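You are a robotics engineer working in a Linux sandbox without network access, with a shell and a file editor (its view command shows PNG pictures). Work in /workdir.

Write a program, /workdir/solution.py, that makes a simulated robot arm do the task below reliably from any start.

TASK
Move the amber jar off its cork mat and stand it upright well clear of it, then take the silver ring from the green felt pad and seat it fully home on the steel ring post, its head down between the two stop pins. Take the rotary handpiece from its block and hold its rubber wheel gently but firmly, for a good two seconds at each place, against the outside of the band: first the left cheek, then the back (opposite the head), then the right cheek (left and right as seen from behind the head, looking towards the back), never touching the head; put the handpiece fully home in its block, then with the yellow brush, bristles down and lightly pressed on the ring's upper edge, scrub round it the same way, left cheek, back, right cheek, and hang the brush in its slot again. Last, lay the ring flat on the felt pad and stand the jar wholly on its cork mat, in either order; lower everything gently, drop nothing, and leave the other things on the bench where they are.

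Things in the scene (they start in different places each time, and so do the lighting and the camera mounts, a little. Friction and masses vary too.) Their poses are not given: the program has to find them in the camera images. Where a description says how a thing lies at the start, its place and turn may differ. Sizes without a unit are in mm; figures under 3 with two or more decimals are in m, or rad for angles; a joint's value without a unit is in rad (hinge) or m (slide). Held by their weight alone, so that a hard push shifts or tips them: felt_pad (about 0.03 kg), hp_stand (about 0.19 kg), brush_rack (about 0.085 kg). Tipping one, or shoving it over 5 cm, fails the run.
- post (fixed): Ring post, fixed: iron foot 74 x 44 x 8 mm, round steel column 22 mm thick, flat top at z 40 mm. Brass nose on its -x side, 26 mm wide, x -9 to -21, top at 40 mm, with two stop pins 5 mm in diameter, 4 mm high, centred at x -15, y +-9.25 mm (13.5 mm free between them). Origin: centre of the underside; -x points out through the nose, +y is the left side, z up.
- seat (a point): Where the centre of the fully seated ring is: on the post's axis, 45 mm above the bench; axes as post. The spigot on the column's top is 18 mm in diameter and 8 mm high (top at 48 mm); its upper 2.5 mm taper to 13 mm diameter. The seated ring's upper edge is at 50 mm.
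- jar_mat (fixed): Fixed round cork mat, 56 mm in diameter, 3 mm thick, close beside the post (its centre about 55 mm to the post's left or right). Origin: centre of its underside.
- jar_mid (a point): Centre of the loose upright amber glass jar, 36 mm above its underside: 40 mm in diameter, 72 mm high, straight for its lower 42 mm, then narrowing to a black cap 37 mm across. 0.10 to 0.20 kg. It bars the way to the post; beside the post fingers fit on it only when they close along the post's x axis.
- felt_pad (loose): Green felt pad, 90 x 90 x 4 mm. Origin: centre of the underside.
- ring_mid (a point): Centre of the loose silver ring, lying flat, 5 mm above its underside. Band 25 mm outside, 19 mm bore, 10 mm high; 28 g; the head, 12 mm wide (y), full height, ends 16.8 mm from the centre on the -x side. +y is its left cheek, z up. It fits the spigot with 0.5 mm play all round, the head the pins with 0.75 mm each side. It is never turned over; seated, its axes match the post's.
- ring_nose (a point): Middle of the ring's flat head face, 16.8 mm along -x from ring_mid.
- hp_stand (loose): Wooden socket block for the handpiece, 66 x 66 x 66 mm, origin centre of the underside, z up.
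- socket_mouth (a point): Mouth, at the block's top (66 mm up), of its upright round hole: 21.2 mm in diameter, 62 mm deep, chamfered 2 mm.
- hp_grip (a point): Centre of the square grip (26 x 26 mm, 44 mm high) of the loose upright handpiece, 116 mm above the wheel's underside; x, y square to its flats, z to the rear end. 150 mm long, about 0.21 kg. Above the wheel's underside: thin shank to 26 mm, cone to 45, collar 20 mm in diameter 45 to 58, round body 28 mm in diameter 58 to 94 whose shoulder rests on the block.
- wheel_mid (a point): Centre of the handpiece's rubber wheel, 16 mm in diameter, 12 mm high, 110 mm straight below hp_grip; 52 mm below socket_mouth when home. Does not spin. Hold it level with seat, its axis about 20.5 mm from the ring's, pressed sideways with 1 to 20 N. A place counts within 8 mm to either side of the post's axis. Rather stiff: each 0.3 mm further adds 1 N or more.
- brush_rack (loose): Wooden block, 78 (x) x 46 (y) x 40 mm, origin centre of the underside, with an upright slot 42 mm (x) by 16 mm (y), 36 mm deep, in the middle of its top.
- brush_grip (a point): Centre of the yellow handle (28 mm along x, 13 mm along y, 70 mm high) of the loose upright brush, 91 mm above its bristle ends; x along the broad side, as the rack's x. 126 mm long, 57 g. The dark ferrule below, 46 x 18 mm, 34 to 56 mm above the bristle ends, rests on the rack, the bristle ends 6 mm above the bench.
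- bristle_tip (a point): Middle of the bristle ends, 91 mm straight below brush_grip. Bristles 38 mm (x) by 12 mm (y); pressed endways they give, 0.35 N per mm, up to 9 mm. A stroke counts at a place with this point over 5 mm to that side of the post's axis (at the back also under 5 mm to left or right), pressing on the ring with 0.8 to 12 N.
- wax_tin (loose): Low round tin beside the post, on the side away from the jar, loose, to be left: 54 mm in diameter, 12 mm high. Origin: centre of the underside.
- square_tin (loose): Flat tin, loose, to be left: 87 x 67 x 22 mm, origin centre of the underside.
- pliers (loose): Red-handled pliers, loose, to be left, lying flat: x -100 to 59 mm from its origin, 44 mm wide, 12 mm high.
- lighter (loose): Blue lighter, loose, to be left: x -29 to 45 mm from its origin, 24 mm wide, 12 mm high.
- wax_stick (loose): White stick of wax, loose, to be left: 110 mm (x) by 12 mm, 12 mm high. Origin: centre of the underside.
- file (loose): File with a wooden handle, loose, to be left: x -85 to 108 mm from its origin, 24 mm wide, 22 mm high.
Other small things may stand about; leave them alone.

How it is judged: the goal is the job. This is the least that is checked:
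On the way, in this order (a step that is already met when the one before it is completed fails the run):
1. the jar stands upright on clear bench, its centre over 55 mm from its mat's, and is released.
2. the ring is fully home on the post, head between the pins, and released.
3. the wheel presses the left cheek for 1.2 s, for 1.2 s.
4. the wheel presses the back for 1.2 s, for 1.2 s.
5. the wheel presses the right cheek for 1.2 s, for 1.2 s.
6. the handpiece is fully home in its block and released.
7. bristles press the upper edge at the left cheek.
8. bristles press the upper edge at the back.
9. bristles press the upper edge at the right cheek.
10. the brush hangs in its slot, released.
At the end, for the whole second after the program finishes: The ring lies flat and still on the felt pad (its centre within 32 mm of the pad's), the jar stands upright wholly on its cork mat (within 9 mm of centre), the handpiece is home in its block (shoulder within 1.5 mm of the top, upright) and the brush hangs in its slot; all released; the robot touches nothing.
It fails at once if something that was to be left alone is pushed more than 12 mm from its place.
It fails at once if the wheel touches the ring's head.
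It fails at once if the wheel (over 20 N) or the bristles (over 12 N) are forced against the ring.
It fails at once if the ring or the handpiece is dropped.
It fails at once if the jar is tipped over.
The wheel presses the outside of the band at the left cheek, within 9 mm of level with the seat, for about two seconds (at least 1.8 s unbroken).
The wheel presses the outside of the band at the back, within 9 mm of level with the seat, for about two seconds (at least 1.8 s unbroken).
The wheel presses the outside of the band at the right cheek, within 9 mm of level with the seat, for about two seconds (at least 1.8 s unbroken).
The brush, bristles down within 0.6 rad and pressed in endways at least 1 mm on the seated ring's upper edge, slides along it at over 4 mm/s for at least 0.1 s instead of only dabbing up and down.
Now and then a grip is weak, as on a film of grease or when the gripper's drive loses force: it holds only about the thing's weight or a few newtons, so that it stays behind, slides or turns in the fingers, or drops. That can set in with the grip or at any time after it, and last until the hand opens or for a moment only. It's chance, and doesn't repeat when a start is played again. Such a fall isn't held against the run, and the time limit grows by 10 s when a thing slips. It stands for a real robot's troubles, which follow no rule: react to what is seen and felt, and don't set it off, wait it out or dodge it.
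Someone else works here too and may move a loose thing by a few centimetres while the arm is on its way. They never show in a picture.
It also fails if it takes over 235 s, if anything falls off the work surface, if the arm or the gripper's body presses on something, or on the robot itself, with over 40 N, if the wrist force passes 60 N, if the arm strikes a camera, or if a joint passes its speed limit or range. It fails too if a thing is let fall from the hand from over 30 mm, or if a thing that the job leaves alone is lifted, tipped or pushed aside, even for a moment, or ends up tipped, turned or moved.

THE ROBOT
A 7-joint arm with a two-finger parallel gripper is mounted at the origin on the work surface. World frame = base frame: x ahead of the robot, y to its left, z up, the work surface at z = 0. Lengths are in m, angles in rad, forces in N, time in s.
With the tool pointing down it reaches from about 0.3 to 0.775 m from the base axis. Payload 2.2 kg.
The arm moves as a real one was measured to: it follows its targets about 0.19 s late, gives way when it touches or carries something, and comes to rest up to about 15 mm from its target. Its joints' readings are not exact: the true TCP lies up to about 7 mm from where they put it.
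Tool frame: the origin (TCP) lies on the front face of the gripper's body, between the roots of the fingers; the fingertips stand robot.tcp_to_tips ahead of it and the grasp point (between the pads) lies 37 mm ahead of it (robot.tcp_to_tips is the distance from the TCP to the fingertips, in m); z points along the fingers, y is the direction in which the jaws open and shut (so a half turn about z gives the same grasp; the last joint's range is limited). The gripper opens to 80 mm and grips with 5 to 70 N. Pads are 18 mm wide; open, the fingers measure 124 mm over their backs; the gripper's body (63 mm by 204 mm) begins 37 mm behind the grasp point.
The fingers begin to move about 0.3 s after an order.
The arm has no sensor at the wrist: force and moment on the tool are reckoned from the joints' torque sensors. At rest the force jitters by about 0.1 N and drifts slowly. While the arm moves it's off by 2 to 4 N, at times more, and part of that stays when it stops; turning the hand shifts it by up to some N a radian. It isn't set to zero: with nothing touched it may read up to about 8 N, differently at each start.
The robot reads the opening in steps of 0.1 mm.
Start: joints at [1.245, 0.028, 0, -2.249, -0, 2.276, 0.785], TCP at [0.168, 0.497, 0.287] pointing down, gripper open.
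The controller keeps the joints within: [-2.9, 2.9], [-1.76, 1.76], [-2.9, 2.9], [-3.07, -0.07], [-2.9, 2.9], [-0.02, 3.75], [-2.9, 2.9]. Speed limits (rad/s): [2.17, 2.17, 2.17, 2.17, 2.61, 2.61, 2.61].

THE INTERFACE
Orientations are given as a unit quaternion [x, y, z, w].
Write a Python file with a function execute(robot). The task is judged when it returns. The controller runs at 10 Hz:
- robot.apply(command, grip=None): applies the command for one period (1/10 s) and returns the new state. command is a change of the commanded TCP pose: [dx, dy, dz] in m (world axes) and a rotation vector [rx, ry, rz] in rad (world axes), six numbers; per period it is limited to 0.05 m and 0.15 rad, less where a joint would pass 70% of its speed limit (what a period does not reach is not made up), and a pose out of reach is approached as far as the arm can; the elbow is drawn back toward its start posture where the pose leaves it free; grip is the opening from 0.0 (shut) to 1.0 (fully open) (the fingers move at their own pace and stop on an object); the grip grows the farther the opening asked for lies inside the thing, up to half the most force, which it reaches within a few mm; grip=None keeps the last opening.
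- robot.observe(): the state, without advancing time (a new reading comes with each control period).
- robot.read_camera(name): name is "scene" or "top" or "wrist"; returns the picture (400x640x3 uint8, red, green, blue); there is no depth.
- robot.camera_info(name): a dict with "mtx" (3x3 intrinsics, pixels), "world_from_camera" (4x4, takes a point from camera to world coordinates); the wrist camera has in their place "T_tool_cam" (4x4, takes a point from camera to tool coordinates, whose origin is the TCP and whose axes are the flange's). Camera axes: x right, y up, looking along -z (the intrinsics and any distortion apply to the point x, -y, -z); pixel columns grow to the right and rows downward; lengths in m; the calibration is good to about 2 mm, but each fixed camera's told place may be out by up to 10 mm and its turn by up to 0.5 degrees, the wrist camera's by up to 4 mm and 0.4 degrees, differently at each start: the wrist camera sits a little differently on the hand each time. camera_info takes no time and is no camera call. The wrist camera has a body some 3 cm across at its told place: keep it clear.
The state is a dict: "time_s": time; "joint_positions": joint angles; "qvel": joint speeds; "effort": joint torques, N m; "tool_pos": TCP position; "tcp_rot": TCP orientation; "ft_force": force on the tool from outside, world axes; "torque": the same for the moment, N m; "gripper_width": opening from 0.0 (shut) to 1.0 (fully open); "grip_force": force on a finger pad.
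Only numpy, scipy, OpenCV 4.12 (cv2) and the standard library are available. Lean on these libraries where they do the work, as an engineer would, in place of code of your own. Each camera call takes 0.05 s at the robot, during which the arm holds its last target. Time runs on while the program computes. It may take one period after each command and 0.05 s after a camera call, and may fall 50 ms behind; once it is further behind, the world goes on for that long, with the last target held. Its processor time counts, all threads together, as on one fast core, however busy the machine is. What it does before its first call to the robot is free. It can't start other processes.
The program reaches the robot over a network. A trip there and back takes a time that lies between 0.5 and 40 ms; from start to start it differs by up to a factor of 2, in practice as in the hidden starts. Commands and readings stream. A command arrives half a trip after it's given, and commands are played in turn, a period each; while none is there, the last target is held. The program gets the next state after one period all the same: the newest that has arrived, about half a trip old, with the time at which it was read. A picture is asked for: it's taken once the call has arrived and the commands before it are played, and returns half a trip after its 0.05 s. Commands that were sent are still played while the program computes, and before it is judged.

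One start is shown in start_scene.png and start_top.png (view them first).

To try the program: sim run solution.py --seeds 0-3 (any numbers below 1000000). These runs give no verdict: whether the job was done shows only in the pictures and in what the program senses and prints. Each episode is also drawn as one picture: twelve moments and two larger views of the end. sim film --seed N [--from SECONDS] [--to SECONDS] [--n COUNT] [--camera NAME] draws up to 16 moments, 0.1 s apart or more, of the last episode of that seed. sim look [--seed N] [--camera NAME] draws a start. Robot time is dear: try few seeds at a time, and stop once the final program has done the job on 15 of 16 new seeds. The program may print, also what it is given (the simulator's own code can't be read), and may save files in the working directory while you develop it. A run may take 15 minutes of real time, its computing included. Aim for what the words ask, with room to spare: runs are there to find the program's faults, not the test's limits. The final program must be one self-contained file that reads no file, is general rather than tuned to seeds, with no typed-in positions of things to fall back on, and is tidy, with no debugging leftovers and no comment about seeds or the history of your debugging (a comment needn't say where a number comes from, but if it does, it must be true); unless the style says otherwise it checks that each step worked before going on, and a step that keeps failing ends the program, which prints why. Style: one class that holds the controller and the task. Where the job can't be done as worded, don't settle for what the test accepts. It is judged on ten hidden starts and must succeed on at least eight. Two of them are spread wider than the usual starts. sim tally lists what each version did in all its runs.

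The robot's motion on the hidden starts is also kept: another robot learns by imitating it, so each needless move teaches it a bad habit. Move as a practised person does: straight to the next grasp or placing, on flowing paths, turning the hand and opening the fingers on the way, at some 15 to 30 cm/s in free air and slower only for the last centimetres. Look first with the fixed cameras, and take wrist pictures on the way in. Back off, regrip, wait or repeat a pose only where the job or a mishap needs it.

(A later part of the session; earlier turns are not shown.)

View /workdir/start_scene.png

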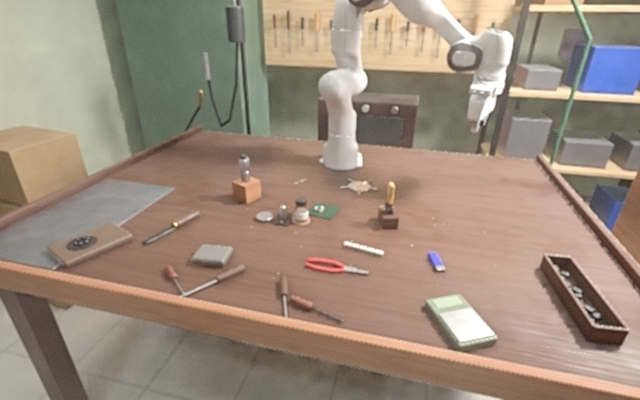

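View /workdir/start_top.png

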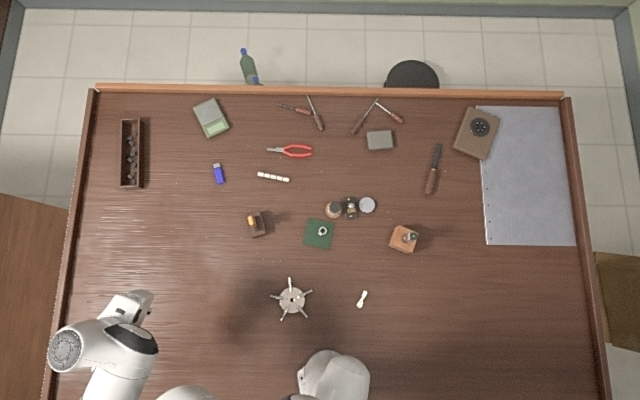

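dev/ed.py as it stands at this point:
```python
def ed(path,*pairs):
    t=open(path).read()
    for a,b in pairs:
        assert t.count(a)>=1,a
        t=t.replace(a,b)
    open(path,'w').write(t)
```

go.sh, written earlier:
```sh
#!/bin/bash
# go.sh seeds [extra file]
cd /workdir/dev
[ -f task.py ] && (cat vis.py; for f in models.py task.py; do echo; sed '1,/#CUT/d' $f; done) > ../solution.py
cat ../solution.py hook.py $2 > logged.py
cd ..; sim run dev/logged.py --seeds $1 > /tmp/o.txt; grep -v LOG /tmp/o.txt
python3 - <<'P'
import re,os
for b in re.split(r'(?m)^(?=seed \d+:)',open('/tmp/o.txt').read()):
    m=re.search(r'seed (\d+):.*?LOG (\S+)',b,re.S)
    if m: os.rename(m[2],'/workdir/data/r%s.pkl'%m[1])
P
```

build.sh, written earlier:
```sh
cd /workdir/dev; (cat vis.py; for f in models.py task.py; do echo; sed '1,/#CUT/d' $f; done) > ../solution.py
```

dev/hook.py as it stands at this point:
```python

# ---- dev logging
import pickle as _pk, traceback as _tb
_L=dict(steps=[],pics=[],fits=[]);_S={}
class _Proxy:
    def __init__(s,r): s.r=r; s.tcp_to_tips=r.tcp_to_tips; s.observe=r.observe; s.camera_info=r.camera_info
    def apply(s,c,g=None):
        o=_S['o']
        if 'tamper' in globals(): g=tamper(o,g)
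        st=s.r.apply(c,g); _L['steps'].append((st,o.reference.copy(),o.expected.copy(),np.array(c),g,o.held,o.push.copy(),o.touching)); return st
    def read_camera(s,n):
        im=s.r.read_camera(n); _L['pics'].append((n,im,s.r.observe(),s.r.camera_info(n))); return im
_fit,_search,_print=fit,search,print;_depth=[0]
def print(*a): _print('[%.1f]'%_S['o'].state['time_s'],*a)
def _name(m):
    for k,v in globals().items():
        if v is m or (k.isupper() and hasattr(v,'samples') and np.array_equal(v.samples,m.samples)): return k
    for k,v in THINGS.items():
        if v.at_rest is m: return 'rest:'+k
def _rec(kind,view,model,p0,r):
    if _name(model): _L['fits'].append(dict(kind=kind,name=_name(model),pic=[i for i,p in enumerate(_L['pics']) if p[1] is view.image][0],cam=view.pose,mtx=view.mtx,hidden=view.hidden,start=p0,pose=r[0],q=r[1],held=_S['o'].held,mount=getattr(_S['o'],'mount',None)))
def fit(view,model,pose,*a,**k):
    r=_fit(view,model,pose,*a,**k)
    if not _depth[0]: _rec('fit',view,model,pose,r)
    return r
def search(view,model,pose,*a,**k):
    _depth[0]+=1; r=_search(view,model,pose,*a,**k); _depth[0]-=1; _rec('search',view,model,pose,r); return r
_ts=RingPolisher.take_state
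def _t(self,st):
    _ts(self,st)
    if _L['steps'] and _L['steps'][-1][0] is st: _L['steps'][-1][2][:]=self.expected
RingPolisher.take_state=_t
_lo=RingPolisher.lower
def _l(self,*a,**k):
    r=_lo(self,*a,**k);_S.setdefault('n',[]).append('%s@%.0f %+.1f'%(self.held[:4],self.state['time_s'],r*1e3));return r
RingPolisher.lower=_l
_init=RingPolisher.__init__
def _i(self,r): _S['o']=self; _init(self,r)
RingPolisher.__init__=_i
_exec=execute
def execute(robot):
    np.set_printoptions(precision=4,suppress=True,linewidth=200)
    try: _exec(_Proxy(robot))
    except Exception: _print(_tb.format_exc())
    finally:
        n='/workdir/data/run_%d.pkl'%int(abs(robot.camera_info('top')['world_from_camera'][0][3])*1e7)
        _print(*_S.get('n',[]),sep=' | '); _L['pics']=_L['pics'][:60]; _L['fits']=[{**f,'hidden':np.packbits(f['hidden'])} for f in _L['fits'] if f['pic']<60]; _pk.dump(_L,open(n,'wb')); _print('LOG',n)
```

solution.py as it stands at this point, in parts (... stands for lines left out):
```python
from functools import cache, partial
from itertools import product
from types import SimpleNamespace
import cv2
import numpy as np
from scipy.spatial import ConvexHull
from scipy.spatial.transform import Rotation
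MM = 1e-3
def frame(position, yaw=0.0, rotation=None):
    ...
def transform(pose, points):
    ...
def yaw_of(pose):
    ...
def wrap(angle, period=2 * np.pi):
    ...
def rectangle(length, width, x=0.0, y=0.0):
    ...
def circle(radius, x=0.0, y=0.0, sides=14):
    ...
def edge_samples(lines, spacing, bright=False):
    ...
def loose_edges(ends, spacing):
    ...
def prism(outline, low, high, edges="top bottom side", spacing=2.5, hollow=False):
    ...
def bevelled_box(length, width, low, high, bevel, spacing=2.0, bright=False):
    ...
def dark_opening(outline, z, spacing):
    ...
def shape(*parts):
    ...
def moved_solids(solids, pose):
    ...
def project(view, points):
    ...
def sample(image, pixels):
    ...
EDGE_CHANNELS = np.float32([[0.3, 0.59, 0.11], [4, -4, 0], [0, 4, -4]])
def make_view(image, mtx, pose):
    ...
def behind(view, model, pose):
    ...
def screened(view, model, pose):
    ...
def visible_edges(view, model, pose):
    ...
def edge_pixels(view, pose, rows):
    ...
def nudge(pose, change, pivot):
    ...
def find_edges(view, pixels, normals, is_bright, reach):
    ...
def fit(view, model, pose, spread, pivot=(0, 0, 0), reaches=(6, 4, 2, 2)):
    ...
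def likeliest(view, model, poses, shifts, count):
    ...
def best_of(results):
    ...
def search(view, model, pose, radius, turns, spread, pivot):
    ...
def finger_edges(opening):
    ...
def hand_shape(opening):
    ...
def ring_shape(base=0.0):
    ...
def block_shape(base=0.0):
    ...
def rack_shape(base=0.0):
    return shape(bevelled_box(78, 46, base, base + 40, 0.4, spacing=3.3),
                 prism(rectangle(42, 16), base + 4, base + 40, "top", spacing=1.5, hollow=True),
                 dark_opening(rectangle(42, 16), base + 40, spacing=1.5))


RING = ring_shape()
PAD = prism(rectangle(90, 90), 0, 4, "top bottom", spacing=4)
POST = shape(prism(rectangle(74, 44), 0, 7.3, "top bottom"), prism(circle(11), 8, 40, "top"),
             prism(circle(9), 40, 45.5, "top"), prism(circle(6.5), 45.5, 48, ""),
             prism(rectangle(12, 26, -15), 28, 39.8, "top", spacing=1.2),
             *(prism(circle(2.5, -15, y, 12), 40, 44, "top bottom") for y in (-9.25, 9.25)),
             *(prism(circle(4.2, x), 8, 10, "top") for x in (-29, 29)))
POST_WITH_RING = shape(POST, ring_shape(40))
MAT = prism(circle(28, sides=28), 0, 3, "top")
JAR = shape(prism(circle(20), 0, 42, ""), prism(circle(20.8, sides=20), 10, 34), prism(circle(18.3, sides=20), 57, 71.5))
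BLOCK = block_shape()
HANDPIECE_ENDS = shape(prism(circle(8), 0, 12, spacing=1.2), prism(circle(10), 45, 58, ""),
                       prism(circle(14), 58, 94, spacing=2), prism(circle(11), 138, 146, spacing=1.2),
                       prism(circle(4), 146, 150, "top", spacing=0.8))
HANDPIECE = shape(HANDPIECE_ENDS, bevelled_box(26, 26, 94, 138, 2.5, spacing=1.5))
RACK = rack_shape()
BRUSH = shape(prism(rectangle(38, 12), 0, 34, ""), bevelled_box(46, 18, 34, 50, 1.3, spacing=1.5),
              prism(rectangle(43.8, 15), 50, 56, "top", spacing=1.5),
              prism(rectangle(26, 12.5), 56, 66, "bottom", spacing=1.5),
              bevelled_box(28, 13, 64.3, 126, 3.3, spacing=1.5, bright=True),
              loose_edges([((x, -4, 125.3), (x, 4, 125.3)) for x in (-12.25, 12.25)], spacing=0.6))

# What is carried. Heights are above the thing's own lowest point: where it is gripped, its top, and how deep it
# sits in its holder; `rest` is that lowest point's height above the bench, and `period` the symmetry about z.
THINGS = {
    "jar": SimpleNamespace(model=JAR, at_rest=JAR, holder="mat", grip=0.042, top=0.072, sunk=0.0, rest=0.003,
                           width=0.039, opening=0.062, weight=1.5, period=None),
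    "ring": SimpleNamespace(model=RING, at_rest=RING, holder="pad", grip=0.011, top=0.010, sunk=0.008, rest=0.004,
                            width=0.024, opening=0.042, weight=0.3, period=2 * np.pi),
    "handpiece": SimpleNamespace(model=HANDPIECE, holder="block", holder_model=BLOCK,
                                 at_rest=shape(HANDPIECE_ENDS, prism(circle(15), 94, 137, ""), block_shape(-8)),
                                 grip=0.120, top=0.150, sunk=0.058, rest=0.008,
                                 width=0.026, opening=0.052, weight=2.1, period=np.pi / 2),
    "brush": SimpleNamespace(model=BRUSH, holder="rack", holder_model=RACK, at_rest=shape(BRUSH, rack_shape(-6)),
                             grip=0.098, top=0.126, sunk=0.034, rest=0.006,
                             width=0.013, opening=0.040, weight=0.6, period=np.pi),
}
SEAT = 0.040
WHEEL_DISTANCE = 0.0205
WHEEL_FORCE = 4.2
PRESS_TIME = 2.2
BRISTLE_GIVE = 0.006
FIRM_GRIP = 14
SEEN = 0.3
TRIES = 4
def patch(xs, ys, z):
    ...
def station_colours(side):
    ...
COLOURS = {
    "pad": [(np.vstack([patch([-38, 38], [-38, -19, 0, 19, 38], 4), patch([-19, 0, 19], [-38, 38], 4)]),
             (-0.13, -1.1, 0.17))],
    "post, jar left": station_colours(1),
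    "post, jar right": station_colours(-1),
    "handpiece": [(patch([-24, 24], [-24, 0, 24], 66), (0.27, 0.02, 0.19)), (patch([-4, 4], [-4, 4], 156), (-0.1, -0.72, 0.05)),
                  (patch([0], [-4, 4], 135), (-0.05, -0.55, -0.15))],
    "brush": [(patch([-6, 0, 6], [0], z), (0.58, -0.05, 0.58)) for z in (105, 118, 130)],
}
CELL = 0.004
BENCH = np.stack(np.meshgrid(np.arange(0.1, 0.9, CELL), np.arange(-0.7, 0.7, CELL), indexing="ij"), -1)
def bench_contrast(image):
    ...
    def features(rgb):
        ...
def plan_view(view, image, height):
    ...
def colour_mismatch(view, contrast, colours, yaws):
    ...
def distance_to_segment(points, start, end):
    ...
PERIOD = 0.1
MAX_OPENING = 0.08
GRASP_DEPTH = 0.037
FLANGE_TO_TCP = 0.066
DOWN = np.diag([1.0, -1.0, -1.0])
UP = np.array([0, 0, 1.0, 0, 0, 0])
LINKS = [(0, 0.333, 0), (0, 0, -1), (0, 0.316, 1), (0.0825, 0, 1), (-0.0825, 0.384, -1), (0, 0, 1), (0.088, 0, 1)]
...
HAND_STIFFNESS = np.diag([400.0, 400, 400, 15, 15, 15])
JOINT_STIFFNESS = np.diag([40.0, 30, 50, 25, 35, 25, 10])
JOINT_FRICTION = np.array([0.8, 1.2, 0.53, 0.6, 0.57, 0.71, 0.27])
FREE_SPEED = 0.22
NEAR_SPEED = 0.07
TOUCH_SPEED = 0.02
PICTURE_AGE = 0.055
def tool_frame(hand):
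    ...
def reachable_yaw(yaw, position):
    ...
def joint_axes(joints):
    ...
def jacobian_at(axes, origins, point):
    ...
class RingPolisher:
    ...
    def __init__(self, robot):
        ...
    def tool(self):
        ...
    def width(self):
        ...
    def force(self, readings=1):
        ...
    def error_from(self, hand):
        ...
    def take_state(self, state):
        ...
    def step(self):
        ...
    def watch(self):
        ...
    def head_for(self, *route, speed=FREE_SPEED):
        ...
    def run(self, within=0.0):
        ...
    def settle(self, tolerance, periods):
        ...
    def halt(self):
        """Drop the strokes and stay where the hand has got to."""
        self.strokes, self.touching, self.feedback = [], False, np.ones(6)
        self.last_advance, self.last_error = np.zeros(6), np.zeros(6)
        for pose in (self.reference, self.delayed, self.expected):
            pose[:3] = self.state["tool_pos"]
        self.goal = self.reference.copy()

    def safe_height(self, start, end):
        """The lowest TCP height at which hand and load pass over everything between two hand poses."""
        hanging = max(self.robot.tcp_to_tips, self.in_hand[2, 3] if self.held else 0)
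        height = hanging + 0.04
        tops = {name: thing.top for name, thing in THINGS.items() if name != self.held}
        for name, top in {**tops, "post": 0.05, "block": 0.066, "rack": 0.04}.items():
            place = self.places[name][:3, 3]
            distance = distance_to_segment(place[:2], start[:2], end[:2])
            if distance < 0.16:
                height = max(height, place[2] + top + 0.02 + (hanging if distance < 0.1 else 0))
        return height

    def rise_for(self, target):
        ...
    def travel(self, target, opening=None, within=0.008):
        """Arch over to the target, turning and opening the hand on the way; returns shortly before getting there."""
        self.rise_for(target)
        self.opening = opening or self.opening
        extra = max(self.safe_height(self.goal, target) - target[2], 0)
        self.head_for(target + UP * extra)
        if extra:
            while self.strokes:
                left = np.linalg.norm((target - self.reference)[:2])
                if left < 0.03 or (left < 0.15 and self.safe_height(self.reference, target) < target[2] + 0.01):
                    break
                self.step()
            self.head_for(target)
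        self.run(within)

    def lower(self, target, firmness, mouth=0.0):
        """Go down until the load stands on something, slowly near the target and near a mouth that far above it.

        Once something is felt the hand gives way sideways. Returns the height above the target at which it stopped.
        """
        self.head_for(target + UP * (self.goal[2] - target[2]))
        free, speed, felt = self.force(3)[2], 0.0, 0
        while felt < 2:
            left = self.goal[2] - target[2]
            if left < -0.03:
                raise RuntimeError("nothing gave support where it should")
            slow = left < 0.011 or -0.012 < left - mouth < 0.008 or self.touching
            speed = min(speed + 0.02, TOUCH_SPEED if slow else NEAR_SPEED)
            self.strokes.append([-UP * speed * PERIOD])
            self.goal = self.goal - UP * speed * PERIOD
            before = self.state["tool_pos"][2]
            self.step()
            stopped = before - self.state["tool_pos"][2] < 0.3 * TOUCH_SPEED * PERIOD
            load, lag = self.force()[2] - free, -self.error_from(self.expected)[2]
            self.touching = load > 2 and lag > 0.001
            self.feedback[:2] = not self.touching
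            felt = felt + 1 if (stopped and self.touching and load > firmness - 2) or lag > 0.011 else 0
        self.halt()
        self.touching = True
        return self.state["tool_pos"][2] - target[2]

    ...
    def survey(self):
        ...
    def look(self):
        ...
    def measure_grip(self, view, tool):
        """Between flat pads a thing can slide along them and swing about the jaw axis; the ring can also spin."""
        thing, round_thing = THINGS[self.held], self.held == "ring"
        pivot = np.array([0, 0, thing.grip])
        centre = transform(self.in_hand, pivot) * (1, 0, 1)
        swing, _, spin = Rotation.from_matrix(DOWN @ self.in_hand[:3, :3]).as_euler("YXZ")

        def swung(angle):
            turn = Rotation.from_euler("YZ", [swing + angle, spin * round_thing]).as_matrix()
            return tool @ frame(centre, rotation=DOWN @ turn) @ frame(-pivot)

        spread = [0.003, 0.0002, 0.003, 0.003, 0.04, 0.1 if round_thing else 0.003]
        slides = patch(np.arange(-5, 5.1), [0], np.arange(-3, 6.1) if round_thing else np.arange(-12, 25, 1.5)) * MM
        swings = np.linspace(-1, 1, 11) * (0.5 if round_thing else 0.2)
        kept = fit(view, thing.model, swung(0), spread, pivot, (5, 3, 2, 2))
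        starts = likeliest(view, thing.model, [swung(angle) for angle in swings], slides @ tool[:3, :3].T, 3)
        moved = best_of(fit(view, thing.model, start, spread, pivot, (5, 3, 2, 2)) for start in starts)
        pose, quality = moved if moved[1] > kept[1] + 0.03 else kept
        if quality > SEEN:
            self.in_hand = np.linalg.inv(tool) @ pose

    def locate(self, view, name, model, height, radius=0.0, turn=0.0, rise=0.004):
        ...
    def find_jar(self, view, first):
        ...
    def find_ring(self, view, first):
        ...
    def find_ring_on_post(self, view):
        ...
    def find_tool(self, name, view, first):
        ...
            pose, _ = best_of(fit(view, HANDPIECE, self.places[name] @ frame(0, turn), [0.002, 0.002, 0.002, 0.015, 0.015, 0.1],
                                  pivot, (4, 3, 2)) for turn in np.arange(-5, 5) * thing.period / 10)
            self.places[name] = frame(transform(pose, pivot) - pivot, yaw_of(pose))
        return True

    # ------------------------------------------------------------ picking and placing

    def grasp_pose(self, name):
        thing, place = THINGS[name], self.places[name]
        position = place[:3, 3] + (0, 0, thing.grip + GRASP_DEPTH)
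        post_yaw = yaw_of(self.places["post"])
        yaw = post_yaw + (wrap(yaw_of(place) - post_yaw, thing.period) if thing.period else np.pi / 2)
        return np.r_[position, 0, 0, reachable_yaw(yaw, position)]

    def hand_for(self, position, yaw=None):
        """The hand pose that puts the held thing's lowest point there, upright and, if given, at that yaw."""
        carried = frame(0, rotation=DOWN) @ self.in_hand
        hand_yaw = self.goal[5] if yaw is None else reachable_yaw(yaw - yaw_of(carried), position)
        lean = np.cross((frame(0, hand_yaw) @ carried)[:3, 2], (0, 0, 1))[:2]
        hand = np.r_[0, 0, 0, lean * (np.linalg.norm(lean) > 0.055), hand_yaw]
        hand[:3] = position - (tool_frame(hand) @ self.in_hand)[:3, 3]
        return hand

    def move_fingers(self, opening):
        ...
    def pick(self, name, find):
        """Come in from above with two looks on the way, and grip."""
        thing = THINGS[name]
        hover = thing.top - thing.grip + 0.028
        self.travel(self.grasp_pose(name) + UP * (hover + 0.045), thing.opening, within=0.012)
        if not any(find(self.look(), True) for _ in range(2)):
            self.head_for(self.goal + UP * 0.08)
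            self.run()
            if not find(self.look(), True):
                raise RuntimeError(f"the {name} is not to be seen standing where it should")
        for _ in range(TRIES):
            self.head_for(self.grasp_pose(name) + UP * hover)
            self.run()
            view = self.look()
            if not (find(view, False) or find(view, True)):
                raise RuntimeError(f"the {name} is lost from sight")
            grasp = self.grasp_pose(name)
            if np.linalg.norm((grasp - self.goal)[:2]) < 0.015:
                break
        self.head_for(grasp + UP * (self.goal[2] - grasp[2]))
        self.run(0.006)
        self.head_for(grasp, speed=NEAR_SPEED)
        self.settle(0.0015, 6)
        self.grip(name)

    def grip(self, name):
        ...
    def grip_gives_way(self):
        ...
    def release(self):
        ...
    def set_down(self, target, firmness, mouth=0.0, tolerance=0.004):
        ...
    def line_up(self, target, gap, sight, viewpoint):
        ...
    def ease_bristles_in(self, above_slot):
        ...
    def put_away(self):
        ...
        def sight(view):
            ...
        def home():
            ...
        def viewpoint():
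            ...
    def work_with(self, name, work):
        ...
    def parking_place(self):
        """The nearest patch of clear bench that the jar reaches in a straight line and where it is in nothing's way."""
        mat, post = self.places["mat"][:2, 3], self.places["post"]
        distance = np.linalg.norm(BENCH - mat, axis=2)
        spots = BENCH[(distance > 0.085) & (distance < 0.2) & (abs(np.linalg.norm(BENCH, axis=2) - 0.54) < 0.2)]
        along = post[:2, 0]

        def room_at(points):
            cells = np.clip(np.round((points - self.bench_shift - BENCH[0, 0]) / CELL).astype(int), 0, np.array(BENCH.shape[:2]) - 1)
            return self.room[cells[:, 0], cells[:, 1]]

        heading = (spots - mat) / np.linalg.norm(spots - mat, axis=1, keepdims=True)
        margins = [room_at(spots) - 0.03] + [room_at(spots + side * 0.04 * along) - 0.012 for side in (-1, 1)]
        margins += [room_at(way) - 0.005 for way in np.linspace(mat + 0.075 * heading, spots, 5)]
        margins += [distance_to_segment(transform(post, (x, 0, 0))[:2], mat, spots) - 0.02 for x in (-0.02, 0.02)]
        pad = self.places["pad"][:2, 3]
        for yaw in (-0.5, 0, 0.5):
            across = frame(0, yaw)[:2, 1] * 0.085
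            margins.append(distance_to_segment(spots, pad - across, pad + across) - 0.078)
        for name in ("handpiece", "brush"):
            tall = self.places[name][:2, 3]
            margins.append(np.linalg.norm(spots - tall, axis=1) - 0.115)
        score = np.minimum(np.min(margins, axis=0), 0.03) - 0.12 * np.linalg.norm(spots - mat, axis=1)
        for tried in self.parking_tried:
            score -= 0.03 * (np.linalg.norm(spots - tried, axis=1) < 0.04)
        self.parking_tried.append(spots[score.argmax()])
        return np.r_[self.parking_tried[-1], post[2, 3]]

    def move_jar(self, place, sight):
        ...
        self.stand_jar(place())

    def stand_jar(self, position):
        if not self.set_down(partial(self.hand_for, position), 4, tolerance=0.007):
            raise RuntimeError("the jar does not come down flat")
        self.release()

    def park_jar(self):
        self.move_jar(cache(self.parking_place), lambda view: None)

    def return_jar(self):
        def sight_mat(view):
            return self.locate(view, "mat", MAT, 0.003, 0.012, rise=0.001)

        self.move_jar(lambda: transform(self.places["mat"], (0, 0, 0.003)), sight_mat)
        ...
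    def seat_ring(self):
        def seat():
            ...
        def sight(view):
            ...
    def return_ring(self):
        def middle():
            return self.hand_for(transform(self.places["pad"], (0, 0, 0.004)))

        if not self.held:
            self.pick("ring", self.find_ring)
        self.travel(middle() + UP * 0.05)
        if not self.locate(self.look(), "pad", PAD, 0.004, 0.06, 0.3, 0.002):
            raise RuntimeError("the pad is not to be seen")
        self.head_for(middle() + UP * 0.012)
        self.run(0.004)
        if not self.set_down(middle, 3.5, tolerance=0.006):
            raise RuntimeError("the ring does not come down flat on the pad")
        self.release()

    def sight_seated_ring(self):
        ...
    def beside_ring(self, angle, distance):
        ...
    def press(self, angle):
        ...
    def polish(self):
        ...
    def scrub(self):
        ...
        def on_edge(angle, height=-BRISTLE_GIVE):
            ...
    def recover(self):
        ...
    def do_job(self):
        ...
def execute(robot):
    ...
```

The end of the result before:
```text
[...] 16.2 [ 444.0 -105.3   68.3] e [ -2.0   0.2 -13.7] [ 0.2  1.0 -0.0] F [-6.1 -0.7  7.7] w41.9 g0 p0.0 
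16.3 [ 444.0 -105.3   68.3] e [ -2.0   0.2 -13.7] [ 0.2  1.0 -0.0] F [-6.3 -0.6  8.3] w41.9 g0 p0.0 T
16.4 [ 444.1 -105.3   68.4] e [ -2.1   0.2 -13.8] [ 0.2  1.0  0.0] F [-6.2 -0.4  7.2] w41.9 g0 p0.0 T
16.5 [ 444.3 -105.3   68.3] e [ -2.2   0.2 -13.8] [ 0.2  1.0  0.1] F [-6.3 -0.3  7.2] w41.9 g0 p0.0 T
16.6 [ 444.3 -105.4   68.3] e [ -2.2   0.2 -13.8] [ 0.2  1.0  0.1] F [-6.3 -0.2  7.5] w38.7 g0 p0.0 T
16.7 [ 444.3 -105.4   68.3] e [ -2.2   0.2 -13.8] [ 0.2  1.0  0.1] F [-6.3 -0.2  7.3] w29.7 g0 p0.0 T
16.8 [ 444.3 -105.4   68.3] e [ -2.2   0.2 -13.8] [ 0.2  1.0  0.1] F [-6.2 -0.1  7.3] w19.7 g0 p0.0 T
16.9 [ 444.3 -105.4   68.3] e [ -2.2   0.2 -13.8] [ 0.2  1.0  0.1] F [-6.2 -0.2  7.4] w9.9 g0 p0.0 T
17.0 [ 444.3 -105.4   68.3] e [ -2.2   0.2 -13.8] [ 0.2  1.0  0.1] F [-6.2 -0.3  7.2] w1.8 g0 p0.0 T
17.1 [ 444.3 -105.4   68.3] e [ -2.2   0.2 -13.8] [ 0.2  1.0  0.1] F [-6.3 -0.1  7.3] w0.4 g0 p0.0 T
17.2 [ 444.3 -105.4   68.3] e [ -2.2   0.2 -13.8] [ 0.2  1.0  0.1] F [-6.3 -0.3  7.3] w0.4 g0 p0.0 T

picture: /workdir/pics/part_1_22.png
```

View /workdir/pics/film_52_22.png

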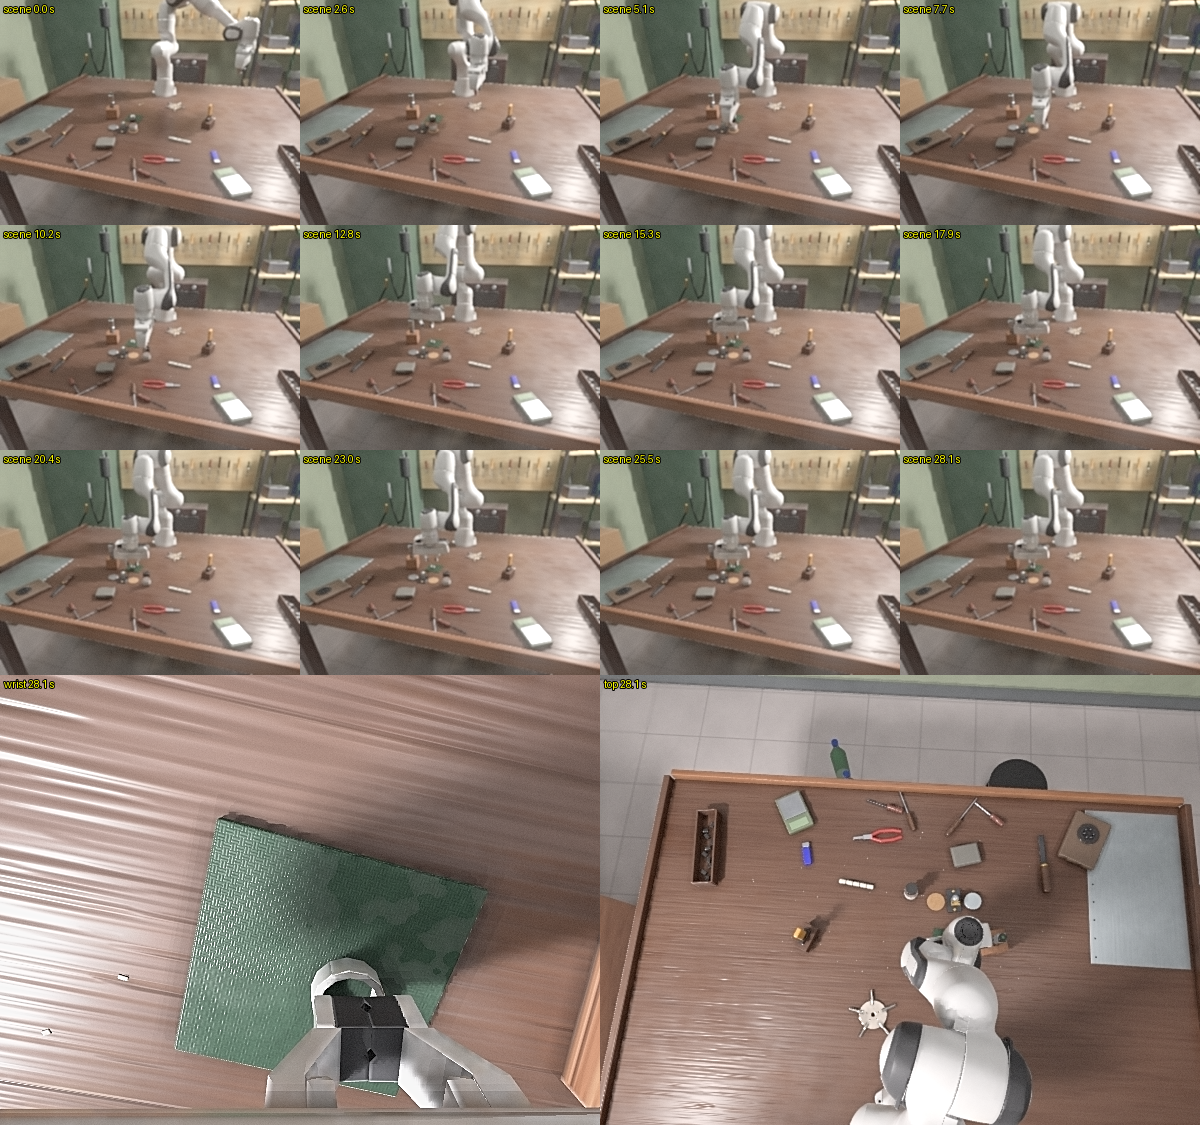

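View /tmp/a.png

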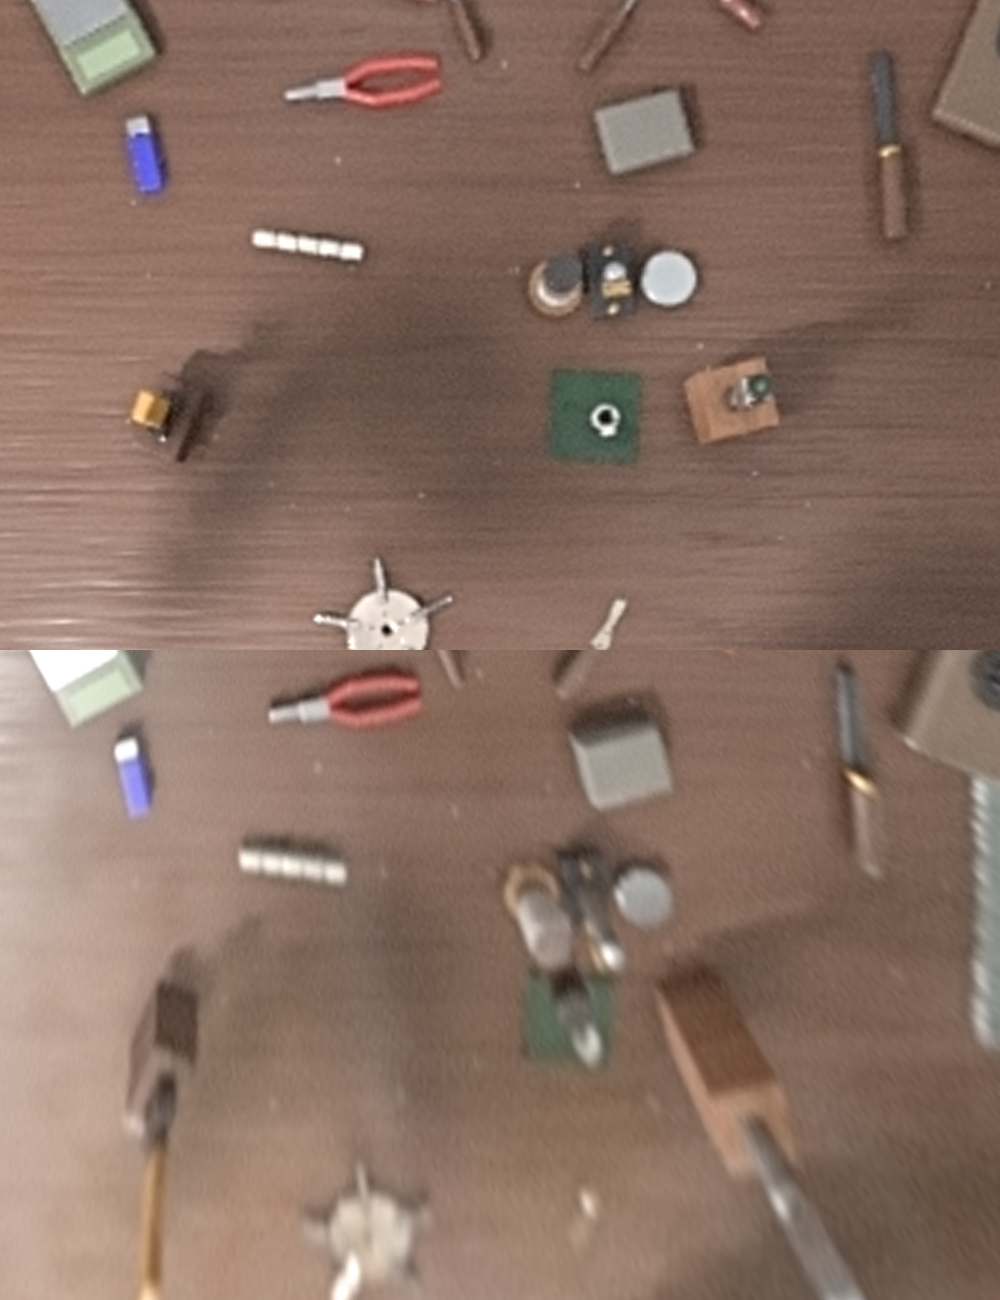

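```bash
cd /workdir/dev; sh build.sh; cat ../solution.py > pr.py; cat >> pr.py <<'E'

def execute(robot):
    o=RingPolisher(robot);o.survey()
    print('PL',{k:[round(float(x),3) for x in (*o.places[k][:2,3],yaw_of(o.places[k]))] for k in ('post','mat','pad','block','rack')})
E
cd ..; sim run dev/pr.py --seeds 22-61 > /tmp/p.txt; grep -c PL /tmp/p.txt; grep -i -E "error|stopped" /tmp/p.txt; python3 - <<'E'
import re,numpy as np
for s,d in re.findall(r'seed (\d+):.*?PL (\{.*?\})',open('/tmp/p.txt').read(),re.S):
    P={k:np.array(v)*1e3 for k,v in eval(d).items()}
    f=lambda a:min((int(np.linalg.norm((P[b]-P[a])[:2])),b,(P[b]-P[a])[:2].astype(int).tolist()) for b in('block','rack'))
    print(s,P['post'].astype(int),P['pad'][:2].astype(int),'pad',f('pad'),'post',f('post'),'mat',f('mat'),int(np.linalg.norm((P['pad']-P['post'])[:2])))
E
```

```text
40
22 [ 576 -116  100] [440 -96] pad (132, 'block', [8, -132]) post (170, 'block', [-128, -112]) mat (207, 'block', [-123, -167]) 137
23 [ 628  -96 -300] [ 480 -108] pad (222, 'rack', [68, -212]) post (237, 'rack', [-80, -224]) mat (182, 'rack', [-64, -171]) 148
24 [588 -20 100] [452 -40] pad (246, 'rack', [-56, -240]) post (323, 'rack', [-192, -260]) mat (284, 'rack', [-197, -205]) 137
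25 [ 564 -116 -100] [452 -96] pad (218, 'rack', [-96, -196]) post (272, 'rack', [-208, -176]) mat (236, 'rack', [-203, -121]) 113
26 [564 -40 100] [428 -20] pad (264, 'block', [-20, -264]) post (289, 'block', [-156, -244]) mat (315, 'rack', [-183, 257]) 137
27 [ 648   20 -100] [492 132] pad (176, 'block', [64, 164]) post (290, 'block', [-92, 276]) mat (297, 'rack', [-163, -249]) 192
28 [ 584   20 -300] [452 -24] pad (273, 'block', [32, -272]) post (253, 'rack', [-92, 236]) mat (276, 'block', [-84, -263]) 139
29 [ 636  -80 -200] [ 424 -136] pad (168, 'rack', [0, -168]) post (308, 'rack', [-212, -224]) mat (263, 'rack', [-201, -170]) 219
30 [592 -40 100] [428 -36] pad (284, 'block', [-84, -272]) post (365, 'block', [-248, -268]) mat (404, 'block', [-243, -323]) 164
31 [584 -88 100] [ 424 -140] pad (157, 'rack', [24, -156]) post (248, 'rack', [-136, -208]) mat (208, 'rack', [-141, -153]) 168
32 [ 604   12 -100] [ 416 -112] pad (126, 'rack', [40, -120]) post (285, 'rack', [-148, -244]) mat (242, 'block', [-109, 217]) 225
33 [ 596   20 -300] [468  36] pad (256, 'block', [0, 256]) post (300, 'block', [-128, 272]) mat (258, 'rack', [-76, -247]) 128
34 [560  72 100] [ 436 -116] pad (184, 'rack', [40, -180]) post (202, 'block', [-52, 196]) mat (148, 'block', [-47, 141]) 225
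35 [ 504 -108  400] [444  44] pad (296, 'rack', [-8, 296]) post (243, 'block', [-112, -216]) mat (282, 'block', [-91, -267]) 163
36 [ 560 -104 -200] [ 440 -124] pad (121, 'block', [-16, -120]) post (195, 'block', [-136, -140]) mat (151, 'block', [-125, -86]) 121
37 [504 -24 100] [ 428 -156] pad (143, 'rack', [-64, -128]) post (295, 'rack', [-140, -260]) mat (251, 'rack', [-145, -205]) 152
38 [ 600 -112  100] [ 464 -112] pad (200, 'rack', [-80, -184]) post (283, 'rack', [-216, -184]) mat (318, 'rack', [-211, -239]) 136
39 [ 580   76 -100] [436  64] pad (232, 'block', [12, -232]) post (236, 'rack', [-44, 232]) mat (183, 'rack', [-49, 177]) 144
40 [ 588  -20 -300] [468  80] pad (142, 'rack', [24, 140]) post (258, 'rack', [-96, 240]) mat (217, 'rack', [-112, 187]) 156
41 [592 -32 200] [476   0] pad (305, 'block', [32, -304]) post (284, 'block', [-84, -272]) mat (334, 'block', [-73, -326]) 120
42 [592 -80 100] [468 116] pad (286, 'block', [-120, 260]) post (166, 'rack', [-68, -152]) mat (121, 'rack', [-73, -97]) 231
43 [ 596 -136  300] [496 136] pad (227, 'rack', [-56, 220]) post (148, 'block', [-48, -140]) mat (108, 'block', [-64, -87]) 289
44 [596 -52 300] [456 108] pad (156, 'rack', [84, 132]) post (215, 'block', [-36, -212]) mat (167, 'block', [-52, -159]) 212
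45 [640 -56 300] [544  60] pad (150, 'rack', [-56, 140]) post (297, 'rack', [-152, 256]) mat (244, 'rack', [-136, 203]) 150
46 [572  36 100] [456  92] pad (251, 'block', [-76, 240]) post (216, 'rack', [-44, -212]) mat (164, 'rack', [-49, -157]) 128
47 [ 620  -64 -300] [464 100] pad (190, 'rack', [104, 160]) post (209, 'block', [-140, -156]) mat (161, 'block', [-124, -103]) 226
48 [616 -68 200] [444 -16] pad (274, 'block', [36, 272]) post (252, 'rack', [-108, -228]) mat (297, 'block', [-125, 270]) 179
49 [ 596 -100  100] [468  44] pad (136, 'rack', [-8, 136]) post (173, 'block', [-84, -152]) mat (131, 'block', [-89, -97]) 192
50 [496  12 300] [ 420 -104] pad (123, 'rack', [-60, -108]) post (257, 'block', [-140, 216]) mat (228, 'rack', [-152, -171]) 138
51 [ 572  -60 -300] [476  84] pad (153, 'block', [-64, 140]) post (250, 'rack', [-196, -156]) mat (290, 'block', [-176, 231]) 173
52 [ 484  -76 -300] [412 144] pad (197, 'rack', [-48, 192]) post (182, 'block', [-112, -144]) mat (132, 'block', [-96, -91]) 231
53 [584 -40 300] [ 440 -100] pad (200, 'rack', [-4, -200]) post (299, 'rack', [-148, -260]) mat (255, 'block', [-48, 251]) 156
54 [ 684 -108  200] [ 436 -156] pad (134, 'rack', [60, -120]) post (252, 'rack', [-188, -168]) mat (283, 'rack', [-177, -222]) 252
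55 [ 596    0 -200] [416 112] pad (211, 'rack', [56, 204]) post (225, 'block', [-88, -208]) mat (280, 'block', [-99, -262]) 212
56 [ 564 -176  100] [ 440 -124] pad (224, 'rack', [60, -216]) post (176, 'rack', [-64, -164]) mat (129, 'rack', [-69, -109]) 134
57 [ 568   12 -100] [464  88] pad (142, 'block', [-44, 136]) post (233, 'rack', [-52, -228]) mat (219, 'block', [-153, 157]) 128
58 [ 552   96 -300] [ 440 -116] pad (156, 'block', [-16, -156]) post (240, 'rack', [-76, 228]) mat (197, 'rack', [-92, 175]) 239
59 [ 592  -24 -100] [440 -60] pad (276, 'block', [68, -268]) post (315, 'block', [-84, -304]) mat (369, 'block', [-89, -359]) 156
60 [ 640 -148  300] [548  24] pad (222, 'rack', [32, 220]) post (212, 'block', [-124, -172]) mat (183, 'block', [-140, -119]) 195
61 [612 -36 200] [ 460 -124] pad (150, 'block', [-100, -112]) post (308, 'rack', [-72, 300]) mat (253, 'rack', [-61, 246]) 175
```

```bash
cd /workdir/dev; python3 - <<'E'
from ed import ed
s=open('task.py').read()
a=s.index('    def grasp_pose(');b=s.index('    def hand_for(')
s=s[:a]+'''    def roomiest(self, hands, costs=0.0):
        """Of some hand poses, the one that best combines room for the hand, little turning and its own cost."""
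        hands = np.array(hands)
        return hands[np.argmax(np.minimum(self.clearance(hands), ELBOW_ROOM) - 0.001 * abs(hands[:, 5] - self.goal[5]) - costs)]

    def grasp_pose(self, name):
        """The ring is taken by its cheeks, or where the hand has no room for that, askew or by head and back."""
        thing, place = THINGS[name], self.places[name]
        post_yaw = yaw_of(self.places["post"])

        def hand(yaw, offset=(0, 0, 0)):
            position = transform(place, offset) + (0, 0, thing.grip + GRASP_DEPTH)
            return np.r_[position, 0, 0, reachable_yaw(yaw, position)]

        skews = np.array([0, -0.17, 0.17, -0.33, 0.33])
        if name == "ring":
            hands = [hand(yaw_of(place) + skew, (0, 0, ABOVE_PINS * (abs(skew) > 0.2))) for skew in skews]
            hands += [hand(yaw_of(place) + turn, (RING_MIDDLE, 0, ABOVE_PINS)) for turn in (np.pi / 2, -np.pi / 2)]
            return self.roomiest(hands, np.r_[0.012 * abs(skews), 0.004, 0.004])
        if name == "jar":
            hands = np.array([hand(post_yaw + turn + skew) for turn in (np.pi / 2, -np.pi / 2) for skew in skews])
            at_mat = hands + np.r_[(self.places["mat"] - place)[:2, 3], np.zeros(4)]
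            cramped = np.maximum(ELBOW_ROOM - self.clearance(at_mat), 0)
            return self.roomiest(hands, cramped + 0.012 * np.r_[abs(skews), abs(skews) + 0.4])
        return hand(post_yaw + wrap(yaw_of(place) - post_yaw, thing.period))

'''+s[b:]
open('task.py','w').write(s)
ed('task.py',('SEAT = 0.040\n','''# Radius and height of an upright cylinder round each thing that stands tall enough to be in the hand's way.
OBSTACLES = {"jar": (0.021, 0.072), "handpiece": (0.019, 0.150), "brush": (0.025, 0.126),
             "post": (0.021, 0.048), "block": (0.047, 0.066), "rack": (0.045, 0.040)}
ELBOW_ROOM = 0.018
RING_MIDDLE = -0.00215
ABOVE_PINS = 0.003
SEAT = 0.040
'''),
('''        tops = {name: thing.top for name, thing in THINGS.items() if name != self.held}
        for name, top in {**tops, "post": 0.05, "block": 0.066, "rack": 0.04}.items():
''','''        for name, (_, top) in OBSTACLES.items():
'''),('            if distance < 0.16:','            if distance < 0.16 and name != self.held:'),
('''    def safe_height(''','''    def clearance(self, hands, ignored=None):
        """Room that gripper body and wrist camera have at each hand pose; room above a thing counts threefold."""
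        room = np.ones(len(hands))
        camera = DOWN @ self.mount[:3, 3]
        for name, (radius, top) in OBSTACLES.items():
            if name in (self.held, ignored):
                continue
            x, y, z = (self.places[name][:3, 3] + (0, 0, top) - hands[:, :3]).T
            local = (x + 1j * y) * np.exp(-1j * hands[:, 5])
            body = np.hypot(np.maximum(abs(local.real) - 0.032, 0), np.maximum(abs(local.imag) - 0.102, 0))
            for distance, underside in ((body, 0.0), (abs(local - complex(*camera[:2])) - 0.02, camera[2] - 0.02)):
                room = np.minimum(room, np.maximum(distance - radius, 3 * (underside - z)))
        return room

    def safe_height('''),
('''                if left < 0.03 or (left < 0.15''','''                turned = abs(target[5] - self.reference[5]) < 0.2
                if (left < 0.025 and turned) or (left < 0.15'''),
('''    def lower(self''','''    def close_in(self, target, within=0.0):
        """A short move: straight, unless the hand would sweep through something on the way."""
        room = self.clearance(np.linspace(self.goal, target, 12))
        if room.min() < min(ELBOW_ROOM, room[0], room[-1]) - 0.004:
            self.travel(target, within=within)
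        else:
            self.head_for(target)
            self.run(within)

    def lower(self'''),
('''        self.travel(self.grasp_pose(name) + UP * (hover + 0.045), thing.opening, within=0.012)
''','''        above = self.grasp_pose(name) + UP * (hover + 0.045)
        above[2] = max(above[2], self.safe_height(above, above))
        self.travel(above, thing.opening, within=0.012)
'''),
('''            self.head_for(self.grasp_pose(name) + UP * hover)
            self.run()
''','''            self.close_in(self.grasp_pose(name) + UP * hover)
'''),
('if np.linalg.norm((grasp - self.goal)[:2]) < 0.015:','if np.linalg.norm((grasp - self.goal) * [1, 1, 0, 0, 0, 0.05]) < 0.015:'),
('''        self.settle(0.0015, 6)
        self.grip(name)''','''        self.settle(0.0015, 6)
        if self.error_from(grasp)[2] < -0.006:
            raise RuntimeError(f"the hand cannot get down to the {name}")
        self.grip(name)'''),
('width=0.024, opening=0.042, weight=0.3, period=2 * np.pi)','width=0.026, opening=0.044, weight=0.3)'),(', period=None)',')'),
('model=JAR, at_rest=JAR,','model=JAR,'),('model=RING, at_rest=RING,','model=RING,'),
('''        pivot = np.array([0, 0, thing.grip])
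        centre =''','''        crosswise = round_thing and abs(self.in_hand[1, 0]) > 0.7
        pivot = np.array([RING_MIDDLE * crosswise, 0, thing.grip])
        centre ='''),
('''        pad = self.places["pad"][:2, 3]
        for yaw in (-0.5, 0, 0.5):
            across = frame(0, yaw)[:2, 1] * 0.085
            margins.append(distance_to_segment(spots, pad - across, pad + across) - 0.078)
        for name in ("handpiece", "brush"):
            tall = self.places[name][:2, 3]
            margins.append(np.linalg.norm(spots - tall, axis=1) - 0.115)
''','''        margins.append(np.linalg.norm(spots - self.places["pad"][:2, 3], axis=1) - 0.125)
        margins += [distance_to_segment(self.places[name][:2, 3], mat, spots) - 0.07 for name in ("block", "rack")]
        hands = np.c_[spots, np.tile(self.hand_for(post[:3, 3])[2:], (len(spots), 1))]
        margins += [self.clearance(way) for way in np.linspace(self.goal, hands, 4)[1:]]
'''),
('def clearance(self, hands, ignored=None)','def clearance(self, hands)'),('if name in (self.held, ignored):','if name == self.held:'),
('''lambda view: None)
''','''lambda view: None)
        self.places["post"][2, 3] = (self.places["post"][2, 3] + self.places["jar"][2, 3]) / 2
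'''),('''    def park_jar(self):
''','''    def park_jar(self):
        """Standing the jar down also gives the bench's height by touch."""
'''),
('''            return self.hand_for(transform(self.places["pad"], (0, 0, 0.004)))
''','''            position = transform(self.places["pad"], (0, 0, 0.004))
            yaw = yaw_of(tool_frame(self.goal) @ self.in_hand)
            return self.roomiest([self.hand_for(position, yaw + turn) for turn in np.linspace(-1.6, 1.6, 17)])
'''),
('''        self.head_for(middle() + UP * 0.012)
        self.run(0.004)
        if not self.set_down(middle,''','''        self.close_in(middle() + UP * 0.012, 0.004)
        if not self.set_down(middle,'''))
ed('hook.py',('v.at_rest is m',"getattr(v,'at_rest',0) is m"))
E
./go.sh 22,36,50,43
```

```text
undefined set() unused {'total'}
seed 22: ran (90.59 s, 1.47 s of it while the program computed)
  peaks (forces smoothed over 0.04 s; joint_speed as a share of its limit): {'wrist_N': 9.02, 'joint_speed': 0.47}
  printed:
    [25.1] The grip on the handpiece is weak; gripping it anew.
    [26.5] The grip on the handpiece is weak; gripping it anew.
    [89.2] The job is done.
    jar@9 +0.0 | ring@19 +0.1 | hand@49 -0.9 | brus@69 -0.3 | ring@78 +0.3 | jar@88 +0.1
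seed 36: ran (84.54 s, 1.28 s of it while the program computed)
  peaks (forces smoothed over 0.04 s; joint_speed as a share of its limit): {'wrist_N': 9.39, 'joint_speed': 0.49}
  printed:
    [83.1] The job is done.
    jar@9 +3.2 | ring@19 -0.2 | hand@46 -1.1 | brus@65 -0.3 | ring@73 +2.7 | jar@82 -3.3
seed 50: ran (83.84 s, 1.43 s of it while the program computed)
  peaks (forces smoothed over 0.04 s; joint_speed as a share of its limit): {'wrist_N': 8.71, 'joint_speed': 0.53}
  printed:
    [82.4] The job is done.
    jar@9 +5.8 | ring@19 +0.3 | hand@47 +0.6 | brus@65 -0.3 | ring@73 +0.5 | jar@81 +4.6
seed 43: ran (87.96 s, 1.36 s of it while the program computed)
  peaks (forces smoothed over 0.04 s; joint_speed as a share of its limit): {'wrist_N': 9.08, 'joint_speed': 0.56}
  printed:
    [86.5] The job is done.
    jar@10 +3.0 | ring@20 -0.0 | hand@47 +0.3 | brus@67 -0.2 | ring@77 -0.6 | jar@85 +1.8
seed 22 drawn, picture: /workdir/pics/film_98_22.png
seed 36 drawn, picture: /workdir/pics/film_98_36.png
seed 43 drawn, picture: /workdir/pics/film_98_43.png
seed 50 drawn, picture: /workdir/pics/film_98_50.png
4 run
```

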